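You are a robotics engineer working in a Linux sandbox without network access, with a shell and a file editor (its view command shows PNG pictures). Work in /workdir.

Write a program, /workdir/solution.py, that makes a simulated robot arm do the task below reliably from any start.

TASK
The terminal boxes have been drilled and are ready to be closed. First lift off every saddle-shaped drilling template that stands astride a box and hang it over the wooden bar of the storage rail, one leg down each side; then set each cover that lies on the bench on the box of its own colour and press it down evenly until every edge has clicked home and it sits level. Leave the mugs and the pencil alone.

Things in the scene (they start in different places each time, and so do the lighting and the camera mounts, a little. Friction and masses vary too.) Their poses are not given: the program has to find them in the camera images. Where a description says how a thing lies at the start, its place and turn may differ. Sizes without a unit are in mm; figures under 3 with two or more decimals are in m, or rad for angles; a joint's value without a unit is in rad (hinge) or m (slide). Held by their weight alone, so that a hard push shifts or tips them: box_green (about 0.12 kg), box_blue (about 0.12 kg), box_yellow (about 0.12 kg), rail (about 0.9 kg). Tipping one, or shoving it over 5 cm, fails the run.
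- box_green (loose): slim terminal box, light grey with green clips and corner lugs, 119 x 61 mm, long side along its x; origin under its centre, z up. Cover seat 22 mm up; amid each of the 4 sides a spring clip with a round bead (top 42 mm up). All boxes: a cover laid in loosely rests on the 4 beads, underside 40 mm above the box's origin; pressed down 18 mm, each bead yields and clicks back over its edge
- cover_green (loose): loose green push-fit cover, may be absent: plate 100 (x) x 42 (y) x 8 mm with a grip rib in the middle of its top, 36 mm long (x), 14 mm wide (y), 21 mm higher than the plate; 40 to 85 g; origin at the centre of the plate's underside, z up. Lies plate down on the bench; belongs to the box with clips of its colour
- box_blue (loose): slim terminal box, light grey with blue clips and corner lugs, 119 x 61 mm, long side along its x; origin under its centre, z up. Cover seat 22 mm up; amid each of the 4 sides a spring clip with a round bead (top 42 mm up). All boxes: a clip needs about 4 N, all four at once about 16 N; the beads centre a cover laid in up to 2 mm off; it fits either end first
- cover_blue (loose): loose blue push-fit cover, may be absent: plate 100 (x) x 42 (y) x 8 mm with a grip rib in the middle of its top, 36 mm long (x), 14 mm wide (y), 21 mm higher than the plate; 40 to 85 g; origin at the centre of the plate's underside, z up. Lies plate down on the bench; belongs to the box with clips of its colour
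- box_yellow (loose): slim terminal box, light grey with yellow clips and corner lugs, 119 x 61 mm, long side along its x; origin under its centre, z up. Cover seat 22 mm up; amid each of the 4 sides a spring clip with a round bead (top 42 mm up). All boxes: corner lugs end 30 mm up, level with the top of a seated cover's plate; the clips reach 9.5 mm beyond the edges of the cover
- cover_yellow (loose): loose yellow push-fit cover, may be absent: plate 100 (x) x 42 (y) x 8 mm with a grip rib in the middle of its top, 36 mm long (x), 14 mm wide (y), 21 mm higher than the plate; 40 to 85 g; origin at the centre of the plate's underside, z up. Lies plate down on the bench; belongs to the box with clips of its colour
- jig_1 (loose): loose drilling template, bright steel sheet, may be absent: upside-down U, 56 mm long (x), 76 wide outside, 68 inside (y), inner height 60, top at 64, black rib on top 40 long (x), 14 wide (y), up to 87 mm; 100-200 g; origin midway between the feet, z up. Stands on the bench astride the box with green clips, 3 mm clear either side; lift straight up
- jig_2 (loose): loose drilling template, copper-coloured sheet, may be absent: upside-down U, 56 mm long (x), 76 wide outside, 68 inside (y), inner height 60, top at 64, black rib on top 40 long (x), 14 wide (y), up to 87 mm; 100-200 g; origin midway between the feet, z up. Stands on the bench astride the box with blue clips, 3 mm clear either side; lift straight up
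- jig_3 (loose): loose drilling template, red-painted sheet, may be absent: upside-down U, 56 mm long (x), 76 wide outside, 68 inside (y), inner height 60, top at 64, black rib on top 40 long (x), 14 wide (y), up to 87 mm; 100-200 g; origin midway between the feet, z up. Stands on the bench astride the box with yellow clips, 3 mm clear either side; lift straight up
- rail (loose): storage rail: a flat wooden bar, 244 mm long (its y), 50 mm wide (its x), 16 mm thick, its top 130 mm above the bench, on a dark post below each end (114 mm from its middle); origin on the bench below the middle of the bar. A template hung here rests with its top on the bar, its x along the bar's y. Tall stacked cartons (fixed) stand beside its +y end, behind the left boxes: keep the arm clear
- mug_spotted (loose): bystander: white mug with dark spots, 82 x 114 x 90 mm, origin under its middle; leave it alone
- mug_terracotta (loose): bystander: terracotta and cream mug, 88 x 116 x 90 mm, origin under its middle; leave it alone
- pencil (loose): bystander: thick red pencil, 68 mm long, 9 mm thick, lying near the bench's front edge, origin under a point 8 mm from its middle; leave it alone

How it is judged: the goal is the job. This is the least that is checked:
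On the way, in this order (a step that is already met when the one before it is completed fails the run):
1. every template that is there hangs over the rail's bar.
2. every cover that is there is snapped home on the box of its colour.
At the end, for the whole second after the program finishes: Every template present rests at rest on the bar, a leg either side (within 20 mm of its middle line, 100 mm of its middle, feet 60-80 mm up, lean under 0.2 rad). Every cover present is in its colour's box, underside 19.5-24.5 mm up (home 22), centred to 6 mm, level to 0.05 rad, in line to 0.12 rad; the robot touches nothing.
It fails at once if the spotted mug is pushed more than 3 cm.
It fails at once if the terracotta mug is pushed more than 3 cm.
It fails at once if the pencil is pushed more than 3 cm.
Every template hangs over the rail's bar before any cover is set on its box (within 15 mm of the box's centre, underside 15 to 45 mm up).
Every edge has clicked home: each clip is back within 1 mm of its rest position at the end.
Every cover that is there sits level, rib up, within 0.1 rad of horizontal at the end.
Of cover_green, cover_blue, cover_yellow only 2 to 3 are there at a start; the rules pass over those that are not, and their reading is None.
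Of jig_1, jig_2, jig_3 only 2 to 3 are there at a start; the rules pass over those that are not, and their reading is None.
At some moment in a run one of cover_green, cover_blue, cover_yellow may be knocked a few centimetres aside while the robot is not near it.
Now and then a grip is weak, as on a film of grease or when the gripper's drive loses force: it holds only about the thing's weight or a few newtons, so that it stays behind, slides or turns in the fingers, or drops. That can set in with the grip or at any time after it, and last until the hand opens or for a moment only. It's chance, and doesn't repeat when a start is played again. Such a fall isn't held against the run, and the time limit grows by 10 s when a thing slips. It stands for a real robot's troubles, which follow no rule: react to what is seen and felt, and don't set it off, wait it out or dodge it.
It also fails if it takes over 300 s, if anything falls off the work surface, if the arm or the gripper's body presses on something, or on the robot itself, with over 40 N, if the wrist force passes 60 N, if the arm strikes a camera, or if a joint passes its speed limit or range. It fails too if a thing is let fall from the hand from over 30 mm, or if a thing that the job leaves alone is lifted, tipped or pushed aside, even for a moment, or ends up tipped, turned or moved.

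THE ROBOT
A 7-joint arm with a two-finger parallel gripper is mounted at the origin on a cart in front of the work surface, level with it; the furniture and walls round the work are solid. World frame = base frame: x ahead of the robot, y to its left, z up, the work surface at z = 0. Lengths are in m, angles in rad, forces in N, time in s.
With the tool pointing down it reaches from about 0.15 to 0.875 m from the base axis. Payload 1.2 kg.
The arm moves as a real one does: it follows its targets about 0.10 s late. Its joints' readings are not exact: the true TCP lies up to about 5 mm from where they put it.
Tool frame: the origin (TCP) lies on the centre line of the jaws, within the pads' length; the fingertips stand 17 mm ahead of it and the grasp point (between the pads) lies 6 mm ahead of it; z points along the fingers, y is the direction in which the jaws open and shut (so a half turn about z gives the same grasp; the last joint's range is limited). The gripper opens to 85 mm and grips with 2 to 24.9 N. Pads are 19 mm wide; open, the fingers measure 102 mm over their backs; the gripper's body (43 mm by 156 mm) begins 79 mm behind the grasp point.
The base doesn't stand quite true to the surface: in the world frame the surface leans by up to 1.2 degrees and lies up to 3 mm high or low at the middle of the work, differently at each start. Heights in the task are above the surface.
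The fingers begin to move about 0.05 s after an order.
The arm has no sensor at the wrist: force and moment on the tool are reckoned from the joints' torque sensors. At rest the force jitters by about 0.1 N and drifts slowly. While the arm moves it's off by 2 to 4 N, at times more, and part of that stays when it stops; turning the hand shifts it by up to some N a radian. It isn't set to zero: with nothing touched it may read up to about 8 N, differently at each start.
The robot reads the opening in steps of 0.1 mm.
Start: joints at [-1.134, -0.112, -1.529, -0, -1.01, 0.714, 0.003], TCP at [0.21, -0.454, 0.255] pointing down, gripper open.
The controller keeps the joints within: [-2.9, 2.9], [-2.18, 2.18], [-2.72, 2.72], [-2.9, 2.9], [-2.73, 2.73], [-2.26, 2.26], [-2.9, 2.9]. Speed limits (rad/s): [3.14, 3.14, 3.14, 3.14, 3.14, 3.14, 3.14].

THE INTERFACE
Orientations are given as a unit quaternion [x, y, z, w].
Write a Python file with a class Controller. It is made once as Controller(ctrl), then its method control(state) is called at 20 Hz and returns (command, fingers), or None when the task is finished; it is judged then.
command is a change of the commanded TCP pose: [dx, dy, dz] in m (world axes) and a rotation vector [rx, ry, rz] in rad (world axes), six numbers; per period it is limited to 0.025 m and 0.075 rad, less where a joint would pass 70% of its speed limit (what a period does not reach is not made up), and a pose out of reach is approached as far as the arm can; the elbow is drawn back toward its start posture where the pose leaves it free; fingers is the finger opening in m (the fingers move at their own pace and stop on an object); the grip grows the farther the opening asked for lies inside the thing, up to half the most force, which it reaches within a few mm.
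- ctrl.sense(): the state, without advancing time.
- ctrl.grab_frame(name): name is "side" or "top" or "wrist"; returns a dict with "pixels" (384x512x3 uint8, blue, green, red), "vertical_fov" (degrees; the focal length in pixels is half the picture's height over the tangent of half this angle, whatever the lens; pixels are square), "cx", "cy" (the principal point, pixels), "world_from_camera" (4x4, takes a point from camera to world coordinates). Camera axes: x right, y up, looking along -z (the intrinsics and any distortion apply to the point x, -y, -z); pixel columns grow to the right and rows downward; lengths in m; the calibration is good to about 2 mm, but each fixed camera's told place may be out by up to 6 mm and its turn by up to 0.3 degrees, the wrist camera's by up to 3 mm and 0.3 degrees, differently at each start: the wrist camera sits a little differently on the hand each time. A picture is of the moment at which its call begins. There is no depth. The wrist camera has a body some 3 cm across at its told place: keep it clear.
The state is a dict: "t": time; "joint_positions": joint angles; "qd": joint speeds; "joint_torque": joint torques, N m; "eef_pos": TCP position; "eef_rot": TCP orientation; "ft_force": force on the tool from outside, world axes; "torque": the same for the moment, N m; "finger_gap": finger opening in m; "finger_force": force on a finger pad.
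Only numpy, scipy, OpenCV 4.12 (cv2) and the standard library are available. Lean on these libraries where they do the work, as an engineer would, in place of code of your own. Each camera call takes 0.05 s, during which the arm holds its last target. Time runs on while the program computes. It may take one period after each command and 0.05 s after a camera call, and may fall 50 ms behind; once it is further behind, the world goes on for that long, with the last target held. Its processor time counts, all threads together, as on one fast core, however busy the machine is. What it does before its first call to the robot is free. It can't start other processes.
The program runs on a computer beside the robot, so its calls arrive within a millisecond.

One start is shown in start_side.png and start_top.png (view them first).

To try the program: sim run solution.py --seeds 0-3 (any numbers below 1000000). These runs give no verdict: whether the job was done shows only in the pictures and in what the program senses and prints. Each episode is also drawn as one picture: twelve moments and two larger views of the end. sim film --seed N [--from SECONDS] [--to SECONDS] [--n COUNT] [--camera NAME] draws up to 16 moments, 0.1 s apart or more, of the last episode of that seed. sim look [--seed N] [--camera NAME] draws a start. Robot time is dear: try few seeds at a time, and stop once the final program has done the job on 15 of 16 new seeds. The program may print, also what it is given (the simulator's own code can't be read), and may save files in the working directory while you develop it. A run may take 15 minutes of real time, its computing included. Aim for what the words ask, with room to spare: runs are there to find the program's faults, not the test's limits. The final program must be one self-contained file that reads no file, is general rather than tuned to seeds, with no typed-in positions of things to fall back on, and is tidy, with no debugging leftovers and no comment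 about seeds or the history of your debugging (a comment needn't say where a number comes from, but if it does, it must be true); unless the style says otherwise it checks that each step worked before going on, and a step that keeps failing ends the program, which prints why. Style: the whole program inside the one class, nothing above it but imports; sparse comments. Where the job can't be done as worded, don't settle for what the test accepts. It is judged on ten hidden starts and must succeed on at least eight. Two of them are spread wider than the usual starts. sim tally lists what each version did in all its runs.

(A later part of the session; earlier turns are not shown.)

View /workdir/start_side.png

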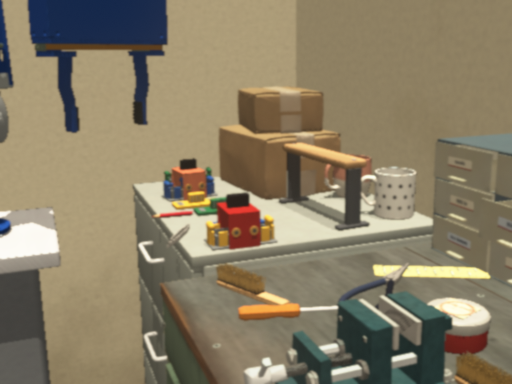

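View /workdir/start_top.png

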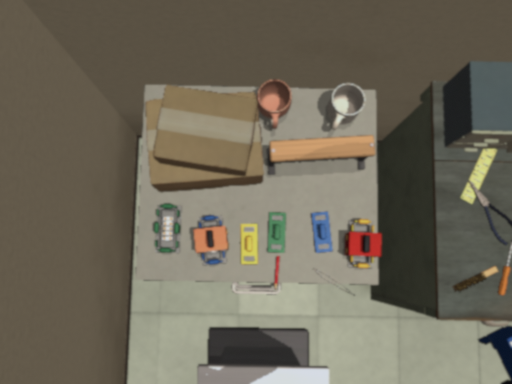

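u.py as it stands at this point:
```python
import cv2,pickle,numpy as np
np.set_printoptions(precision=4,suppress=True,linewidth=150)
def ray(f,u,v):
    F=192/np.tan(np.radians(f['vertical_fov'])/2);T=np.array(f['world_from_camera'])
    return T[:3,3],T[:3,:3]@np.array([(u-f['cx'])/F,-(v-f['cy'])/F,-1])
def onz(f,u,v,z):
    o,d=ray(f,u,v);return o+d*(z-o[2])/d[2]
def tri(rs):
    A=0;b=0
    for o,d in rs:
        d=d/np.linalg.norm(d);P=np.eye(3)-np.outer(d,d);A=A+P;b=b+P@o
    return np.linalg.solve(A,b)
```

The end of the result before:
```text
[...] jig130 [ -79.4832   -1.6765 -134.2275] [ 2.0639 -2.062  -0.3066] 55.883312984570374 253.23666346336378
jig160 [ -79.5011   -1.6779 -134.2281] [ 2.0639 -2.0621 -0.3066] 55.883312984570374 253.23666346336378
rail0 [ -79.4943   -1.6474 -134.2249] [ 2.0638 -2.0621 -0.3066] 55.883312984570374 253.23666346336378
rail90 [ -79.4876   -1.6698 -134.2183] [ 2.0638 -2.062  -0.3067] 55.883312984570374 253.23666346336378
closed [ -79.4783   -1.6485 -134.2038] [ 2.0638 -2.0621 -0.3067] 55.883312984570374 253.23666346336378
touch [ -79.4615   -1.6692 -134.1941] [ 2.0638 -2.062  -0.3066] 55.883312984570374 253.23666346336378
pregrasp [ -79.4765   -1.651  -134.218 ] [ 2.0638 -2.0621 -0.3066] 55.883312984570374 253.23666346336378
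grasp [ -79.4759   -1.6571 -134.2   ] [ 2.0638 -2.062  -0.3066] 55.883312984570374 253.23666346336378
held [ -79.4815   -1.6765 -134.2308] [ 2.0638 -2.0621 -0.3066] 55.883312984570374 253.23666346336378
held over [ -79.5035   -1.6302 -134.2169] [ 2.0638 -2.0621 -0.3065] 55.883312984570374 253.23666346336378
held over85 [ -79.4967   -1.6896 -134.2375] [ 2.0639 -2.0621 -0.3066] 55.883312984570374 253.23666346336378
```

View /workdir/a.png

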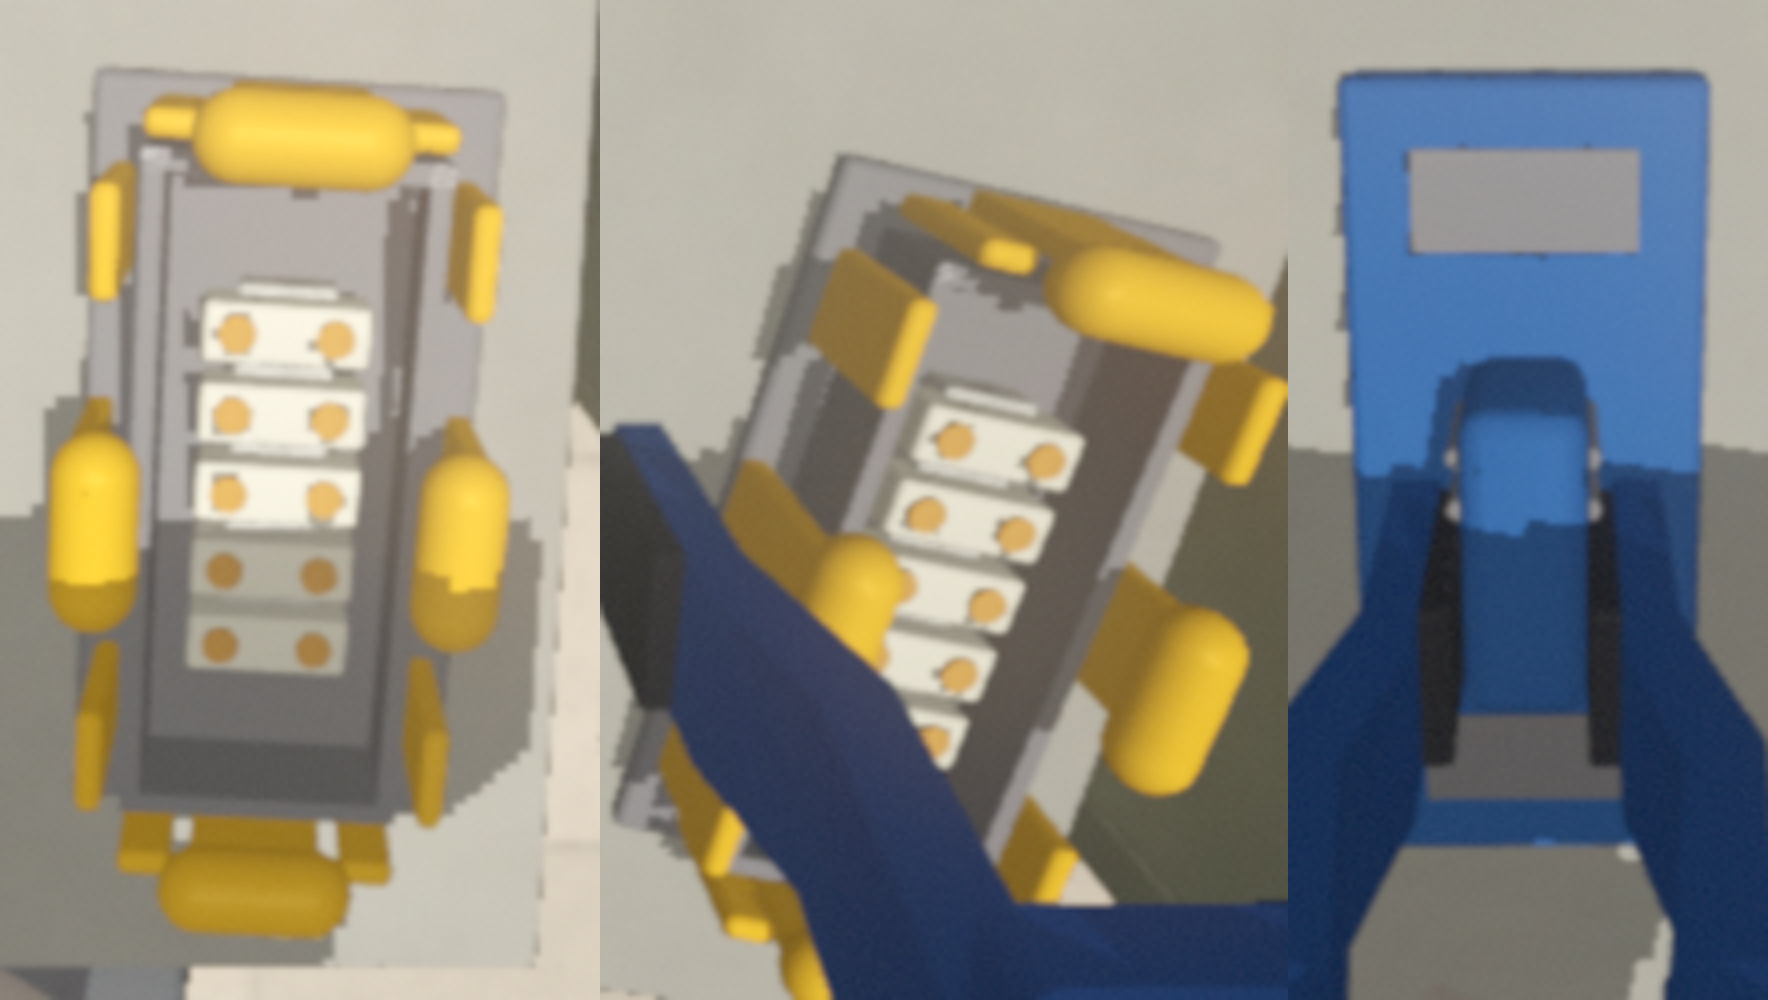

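```bash
cd /workdir; for s in $(seq 9 24); do sim look --seed $s --camera top >/dev/null; done; python3 -c "
from u import *
log,fr=pickle.load(open('d/p1.pkl','rb'))
w={f['tag']:f for f in fr if f['cam']=='wrist'}
z=lambda i,k=4:cv2.resize(i,None,fx=k,fy=k,interpolation=cv2.INTER_CUBIC)
cv2.imwrite('a.png',np.vstack([z(w['rail90']['pixels'][225:330,100:400],5),z(w['closed']['pixels'][225:330,100:400],5),z(w['jig130']['pixels'][100:270,20:320],5)]))
ims=[cv2.imread(f'pics/look_{i}.png')[60:320,100:420] for i in range(11,27)]
cv2.imwrite('m.png',z(np.vstack([np.hstack(ims[i:i+4]) for i in range(0,16,4)]),1.4))
"
```

View /workdir/a.png

View /workdir/m.png

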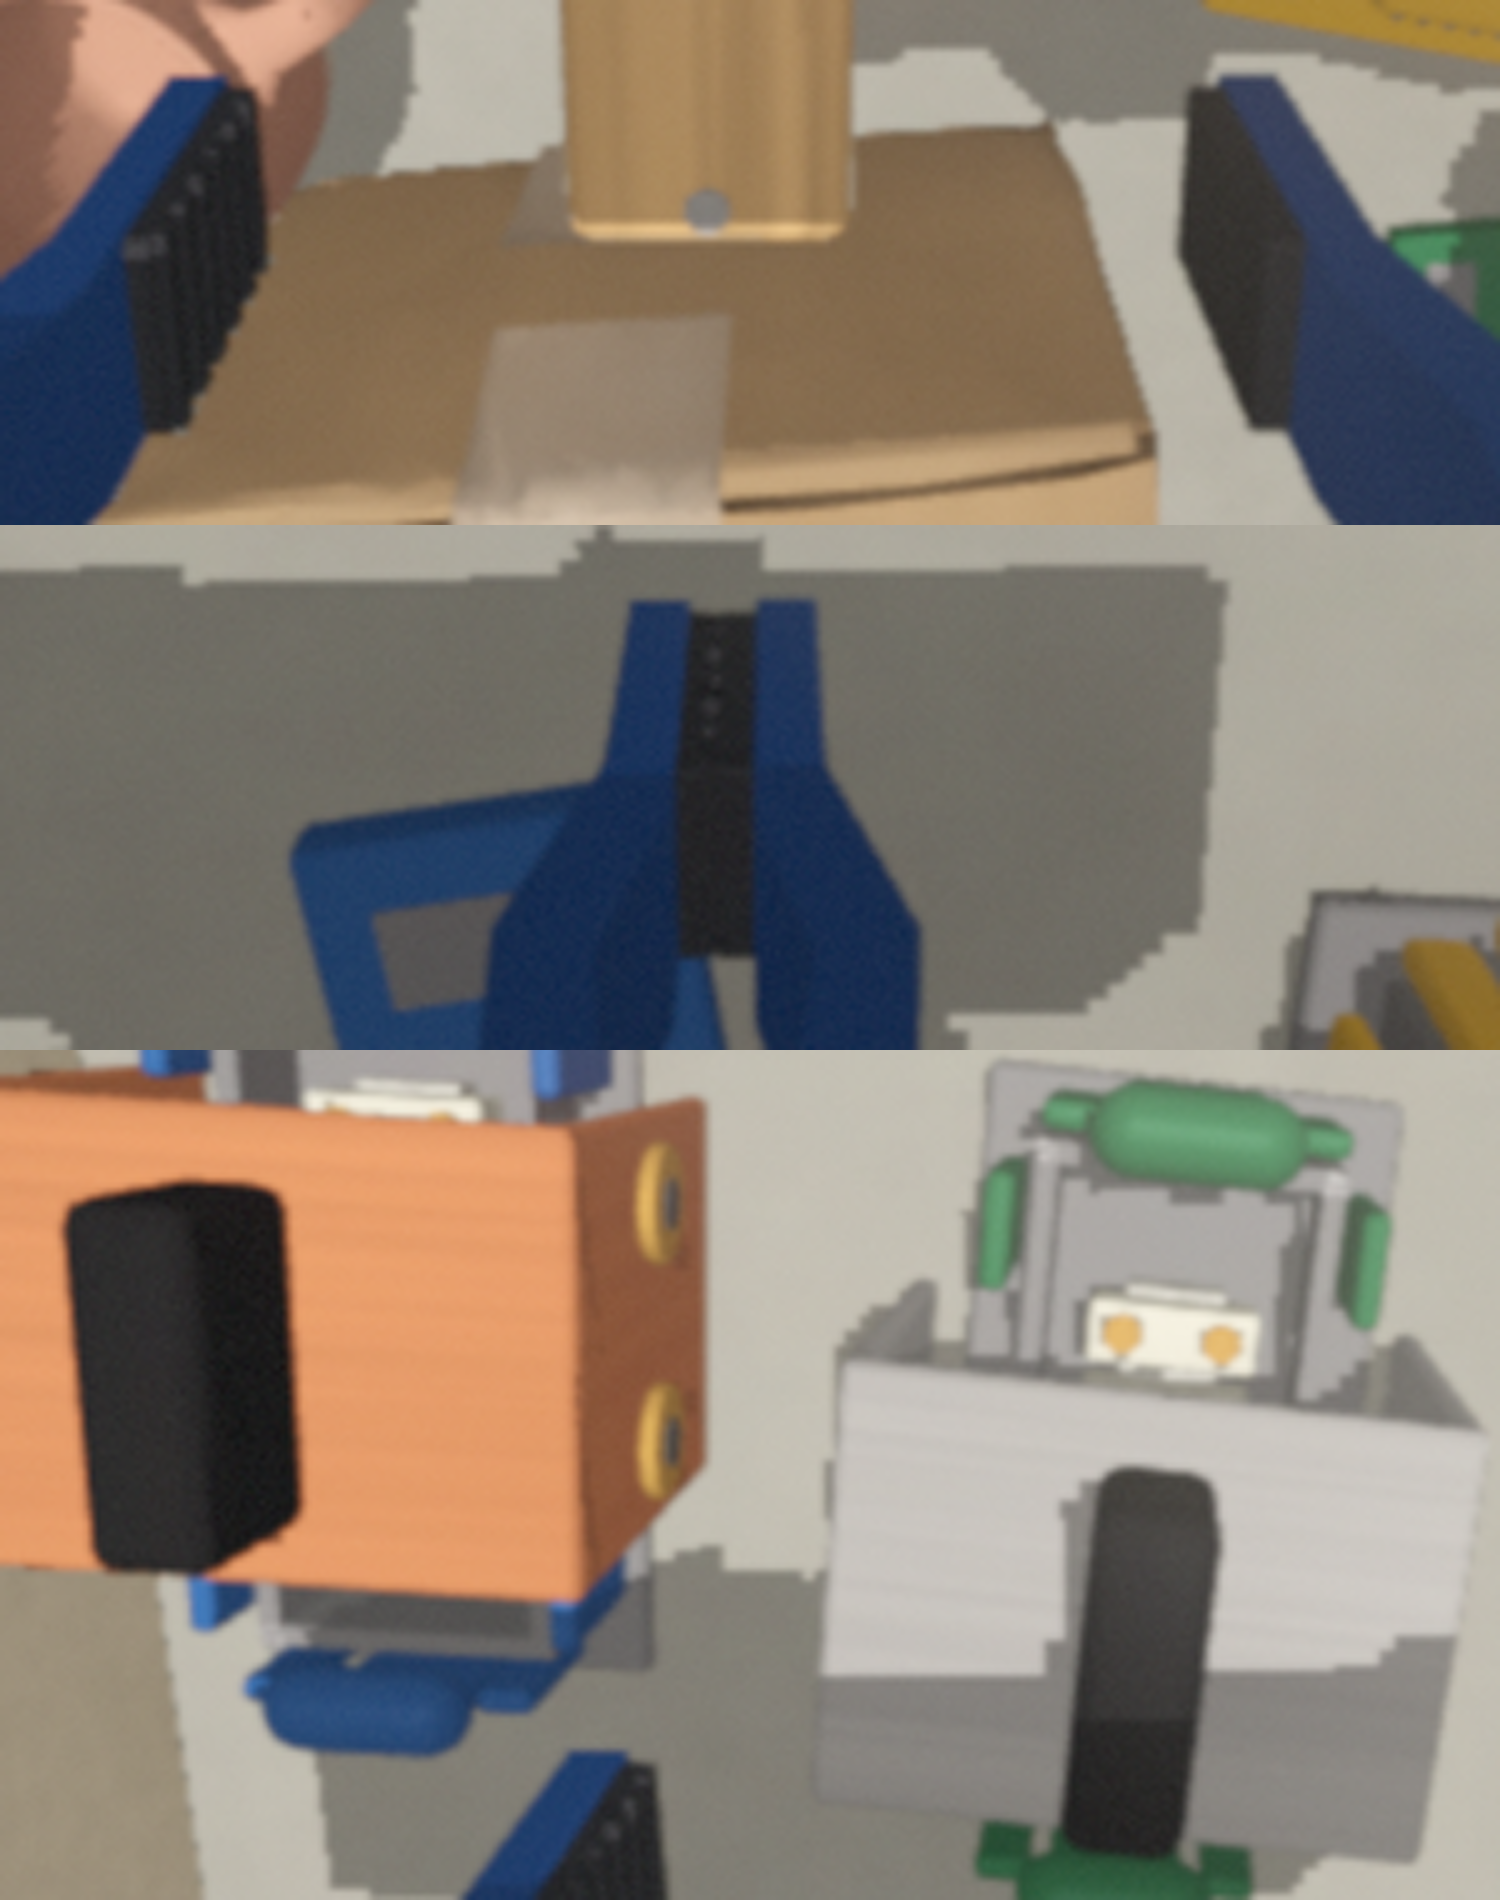

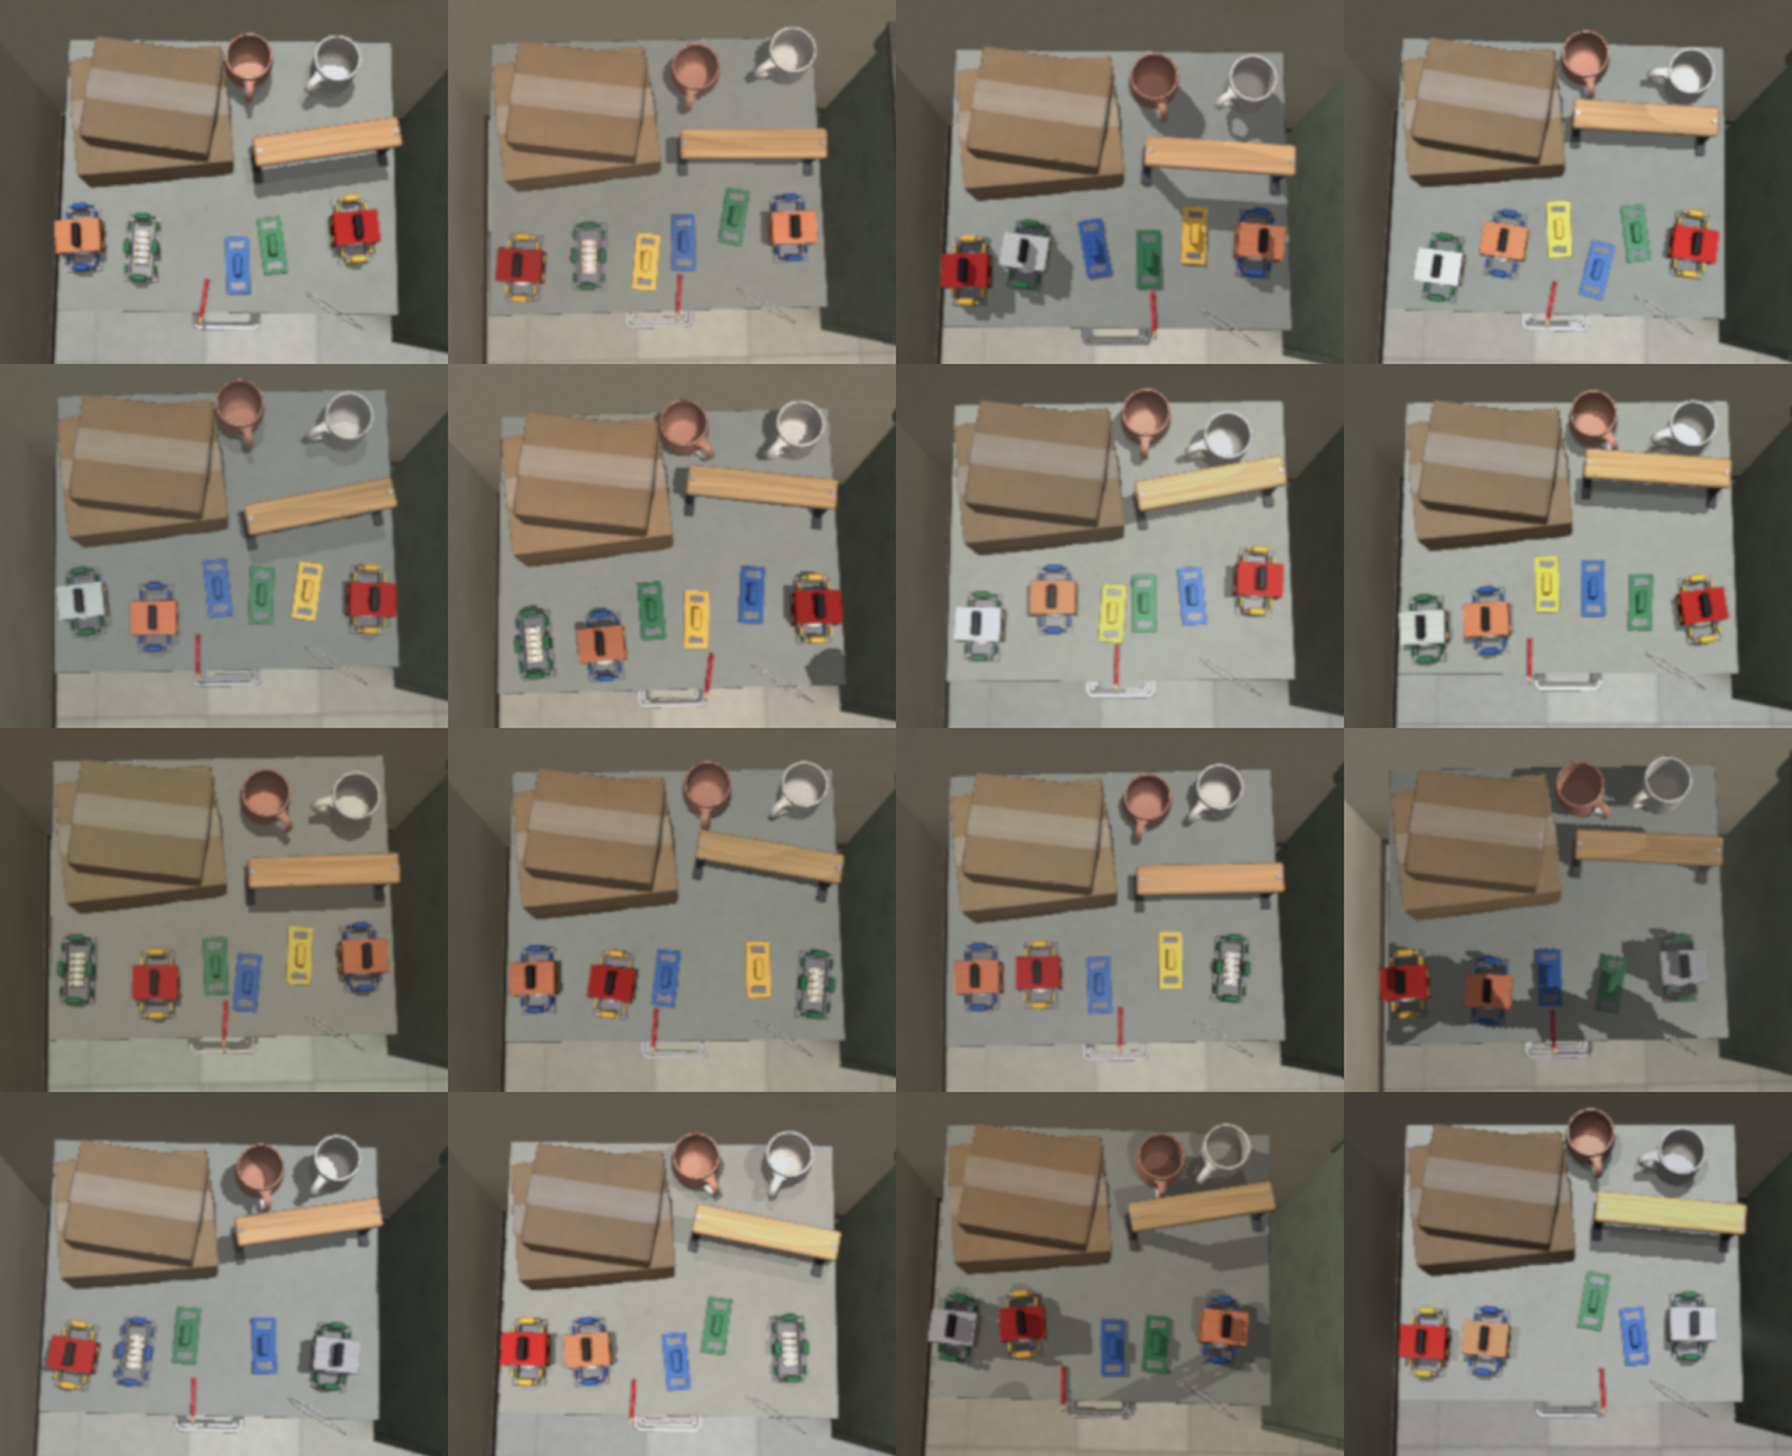

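```bash
cd /workdir; cat > shape.py <<'E'
from u import *
from scipy.spatial.transform import Rotation as R
from scipy.optimize import least_squares
import itertools
log,fr=pickle.load(open('d/p1.pkl','rb'))
w={f['tag']:f for f in fr if f['cam']=='wrist'}
def feat(f,c):
    im=f['pixels'].astype(np.float32)+4
    px=im[::4,::4].reshape(-1,3); m=(px.max(1)-px.min(1)<.2*px.max(1))&(px.max(1)>50)
    g=np.median(px[m]/px[m].mean(1,keepdims=True),0); im=im/g
    b,g,r=cv2.split(im); v=im.max(2)
    s,lo,hi={'green':(g-np.maximum(r,b),.05,.2),'blue':(b-np.maximum(g,r),.08,.3),'yellow':(np.minimum(g,r)-b,.15,.45)}[c]
    return np.clip((s/v-lo)/(hi-lo),0,1)
def blk(x,y,z): return np.array(list(itertools.product(x,y,z)),float)
k=np.arange(120)+.5; zz=1-k/60; S=np.c_[np.sqrt(1-zz*zz)*np.cos(k*2.39996),np.sqrt(1-zz*zz)*np.sin(k*2.39996),zz]
def box(q):
    r,h,bx,by,sw,si,so,l0,l1,li,lo,e0,e1,wi,top=q
    lo_,up=[],[]
    for s in(1,-1):
        up.append(np.vstack([S*r+[s*bx,t*h,42-r] for t in(1,-1)]))
        up.append(np.vstack([S*r+[t*h,s*by,42-r] for t in(1,-1)]))
        rs=[((s*(50+si),s*(50+so)),(-sw,sw),36),((-sw,sw),(s*(21+si),s*(21+so)),36)]
        for t in(1,-1): rs+=[((t*l0,t*l1),(s*(21+li),s*(21+lo)),top),((s*(50+li),s*(50+lo)),(t*e0,t*e1),top)]
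        for x,y,z in rs: lo_.append(blk(x,y,(3,22)));up.append(blk(x,y,(22,z)))
    return [(p,1) for p in lo_]+[(blk((-50-wi,50+wi),(-21-wi,21+wi),(22,)),0)]+[(p,1) for p in up]
def cover(q):
    a,b,c,d,e=q
    return [(blk((-50+d,50-d),(-21+d,21-d),(e,8-e)),1)]+[(blk((s*a,s*b),(-c,c),(8,)),0) for s in(1,-1)]+[(blk((-18,18),(-7,7),(8,28)),1)]
def rend(parts,p,f):
    T=np.eye(4);T[:3,:3]=R.from_rotvec(np.array(p[3:])/50).as_matrix();T[:3,3]=np.array(p[:3])/1e3
    M=np.linalg.inv(f['world_from_camera'])@T;F=192/np.tan(np.radians(f['vertical_fov'])/2)
    im=np.zeros((384*4,512*4),np.uint8)
    for P,v in parts:
        c=P/1e3@M[:3,:3].T+M[:3,3]; uv=np.c_[f['cx']-F*c[:,0]/c[:,2],f['cy']+F*c[:,1]/c[:,2]]
        cv2.fillConvexPoly(im,cv2.convexHull(np.int32(((uv+.5)*4-.5)*16+.5)),255*v,8,4)
    return cv2.resize(im,(512,384),interpolation=cv2.INTER_AREA).astype(np.float32)/255
def run(model,q0,col,tags,p0,name):
    fs=[w[t] for t in tags]; ob=[feat(f,col) for f in fs]; n=len(q0)
    x=np.r_[q0,np.tile(p0,len(fs))].astype(float); x0=x.copy()
    for sg,free in((5,0),(2,0),(1.5,1),(1,1)):
        ms=[]
        for i,f in enumerate(fs):
            m=cv2.dilate(rend(model(x[:n]),x[n+6*i:n+6*i+6],f),np.ones((int(6*sg)+3,)*2))>0
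            fin=cv2.dilate(np.uint8(f['pixels'].max(2)<125)*(np.arange(384)[:,None]>238).astype(np.uint8)*np.uint8(f['pixels'][...,0]>=f['pixels'][...,2]),np.ones((7,7)))>0
            ms.append(m&~fin if col!='blue' else m)
        res=lambda x:np.concatenate([cv2.GaussianBlur(rend(model(x[:n]),x[n+6*i:n+6*i+6],f)-ob[i],(0,0),sg)[ms[i]] for i,f in enumerate(fs)]+[(x-x0)*.1])
        idx=list(range(0 if free else n,len(x)))
        for it in range(4):
            J=np.array([(res(x+np.eye(len(x))[j]*.25)-res(x-np.eye(len(x))[j]*.25))/.5 for j in idx]).T
            x[idx]-=np.linalg.lstsq(J,res(x),rcond=None)[0]
    print(x[:n].round(2));print(x[n:].reshape(-1,6).round(2))
    out=[]
    for i,f in enumerate(fs):
        r=rend(model(x[:n]),x[n+6*i:n+6*i+6],f); out.append(np.uint8(np.dstack([r,ob[i],r])*255)[40:340,130:380])
    cv2.imwrite(name,cv2.resize(np.hstack(out),None,fx=2,fy=2))
run(box,[5.5,7.5,54,25,9,6,8.5,30,46,1.5,4.5,11,19,0,30],'yellow',['box200','box130','box80'],[442,-233,0,0,0,-2],'a.png')
run(cover,[29,43,13,0,0],'blue',['box200','cov130','cov70'],[461,-118,0,0,0,8.5],'b.png')
cv2.imwrite('m.png',np.vstack([cv2.imread('a.png'),cv2.imread('b.png')]))
E
time python3 shape.py
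```

View /workdir/m.png

```text
[ 5.68  8.06 54.26 24.83  9.17  5.89  8.25 31.67 45.33  3.    5.78 13.11 19.99  1.4  30.81]
[[ 443.26 -227.86   -2.96    0.22    0.92   -3.  ]
 [ 442.9  -227.72   -2.67    0.22    0.81   -2.96]
 [ 443.03 -227.92   -1.5     0.02    0.73   -2.99]]
[30.42 41.99 12.87  0.06  1.34]
[[ 466.56 -117.33   -0.84   -2.67    0.12    8.03]
 [ 464.6  -117.79   -1.45   -0.13    1.79    8.28]
 [ 464.28 -118.14   -0.64   -0.04    1.58    8.27]]

real	0m16.327s
user	0m30.789s
sys	0m3.316s
```

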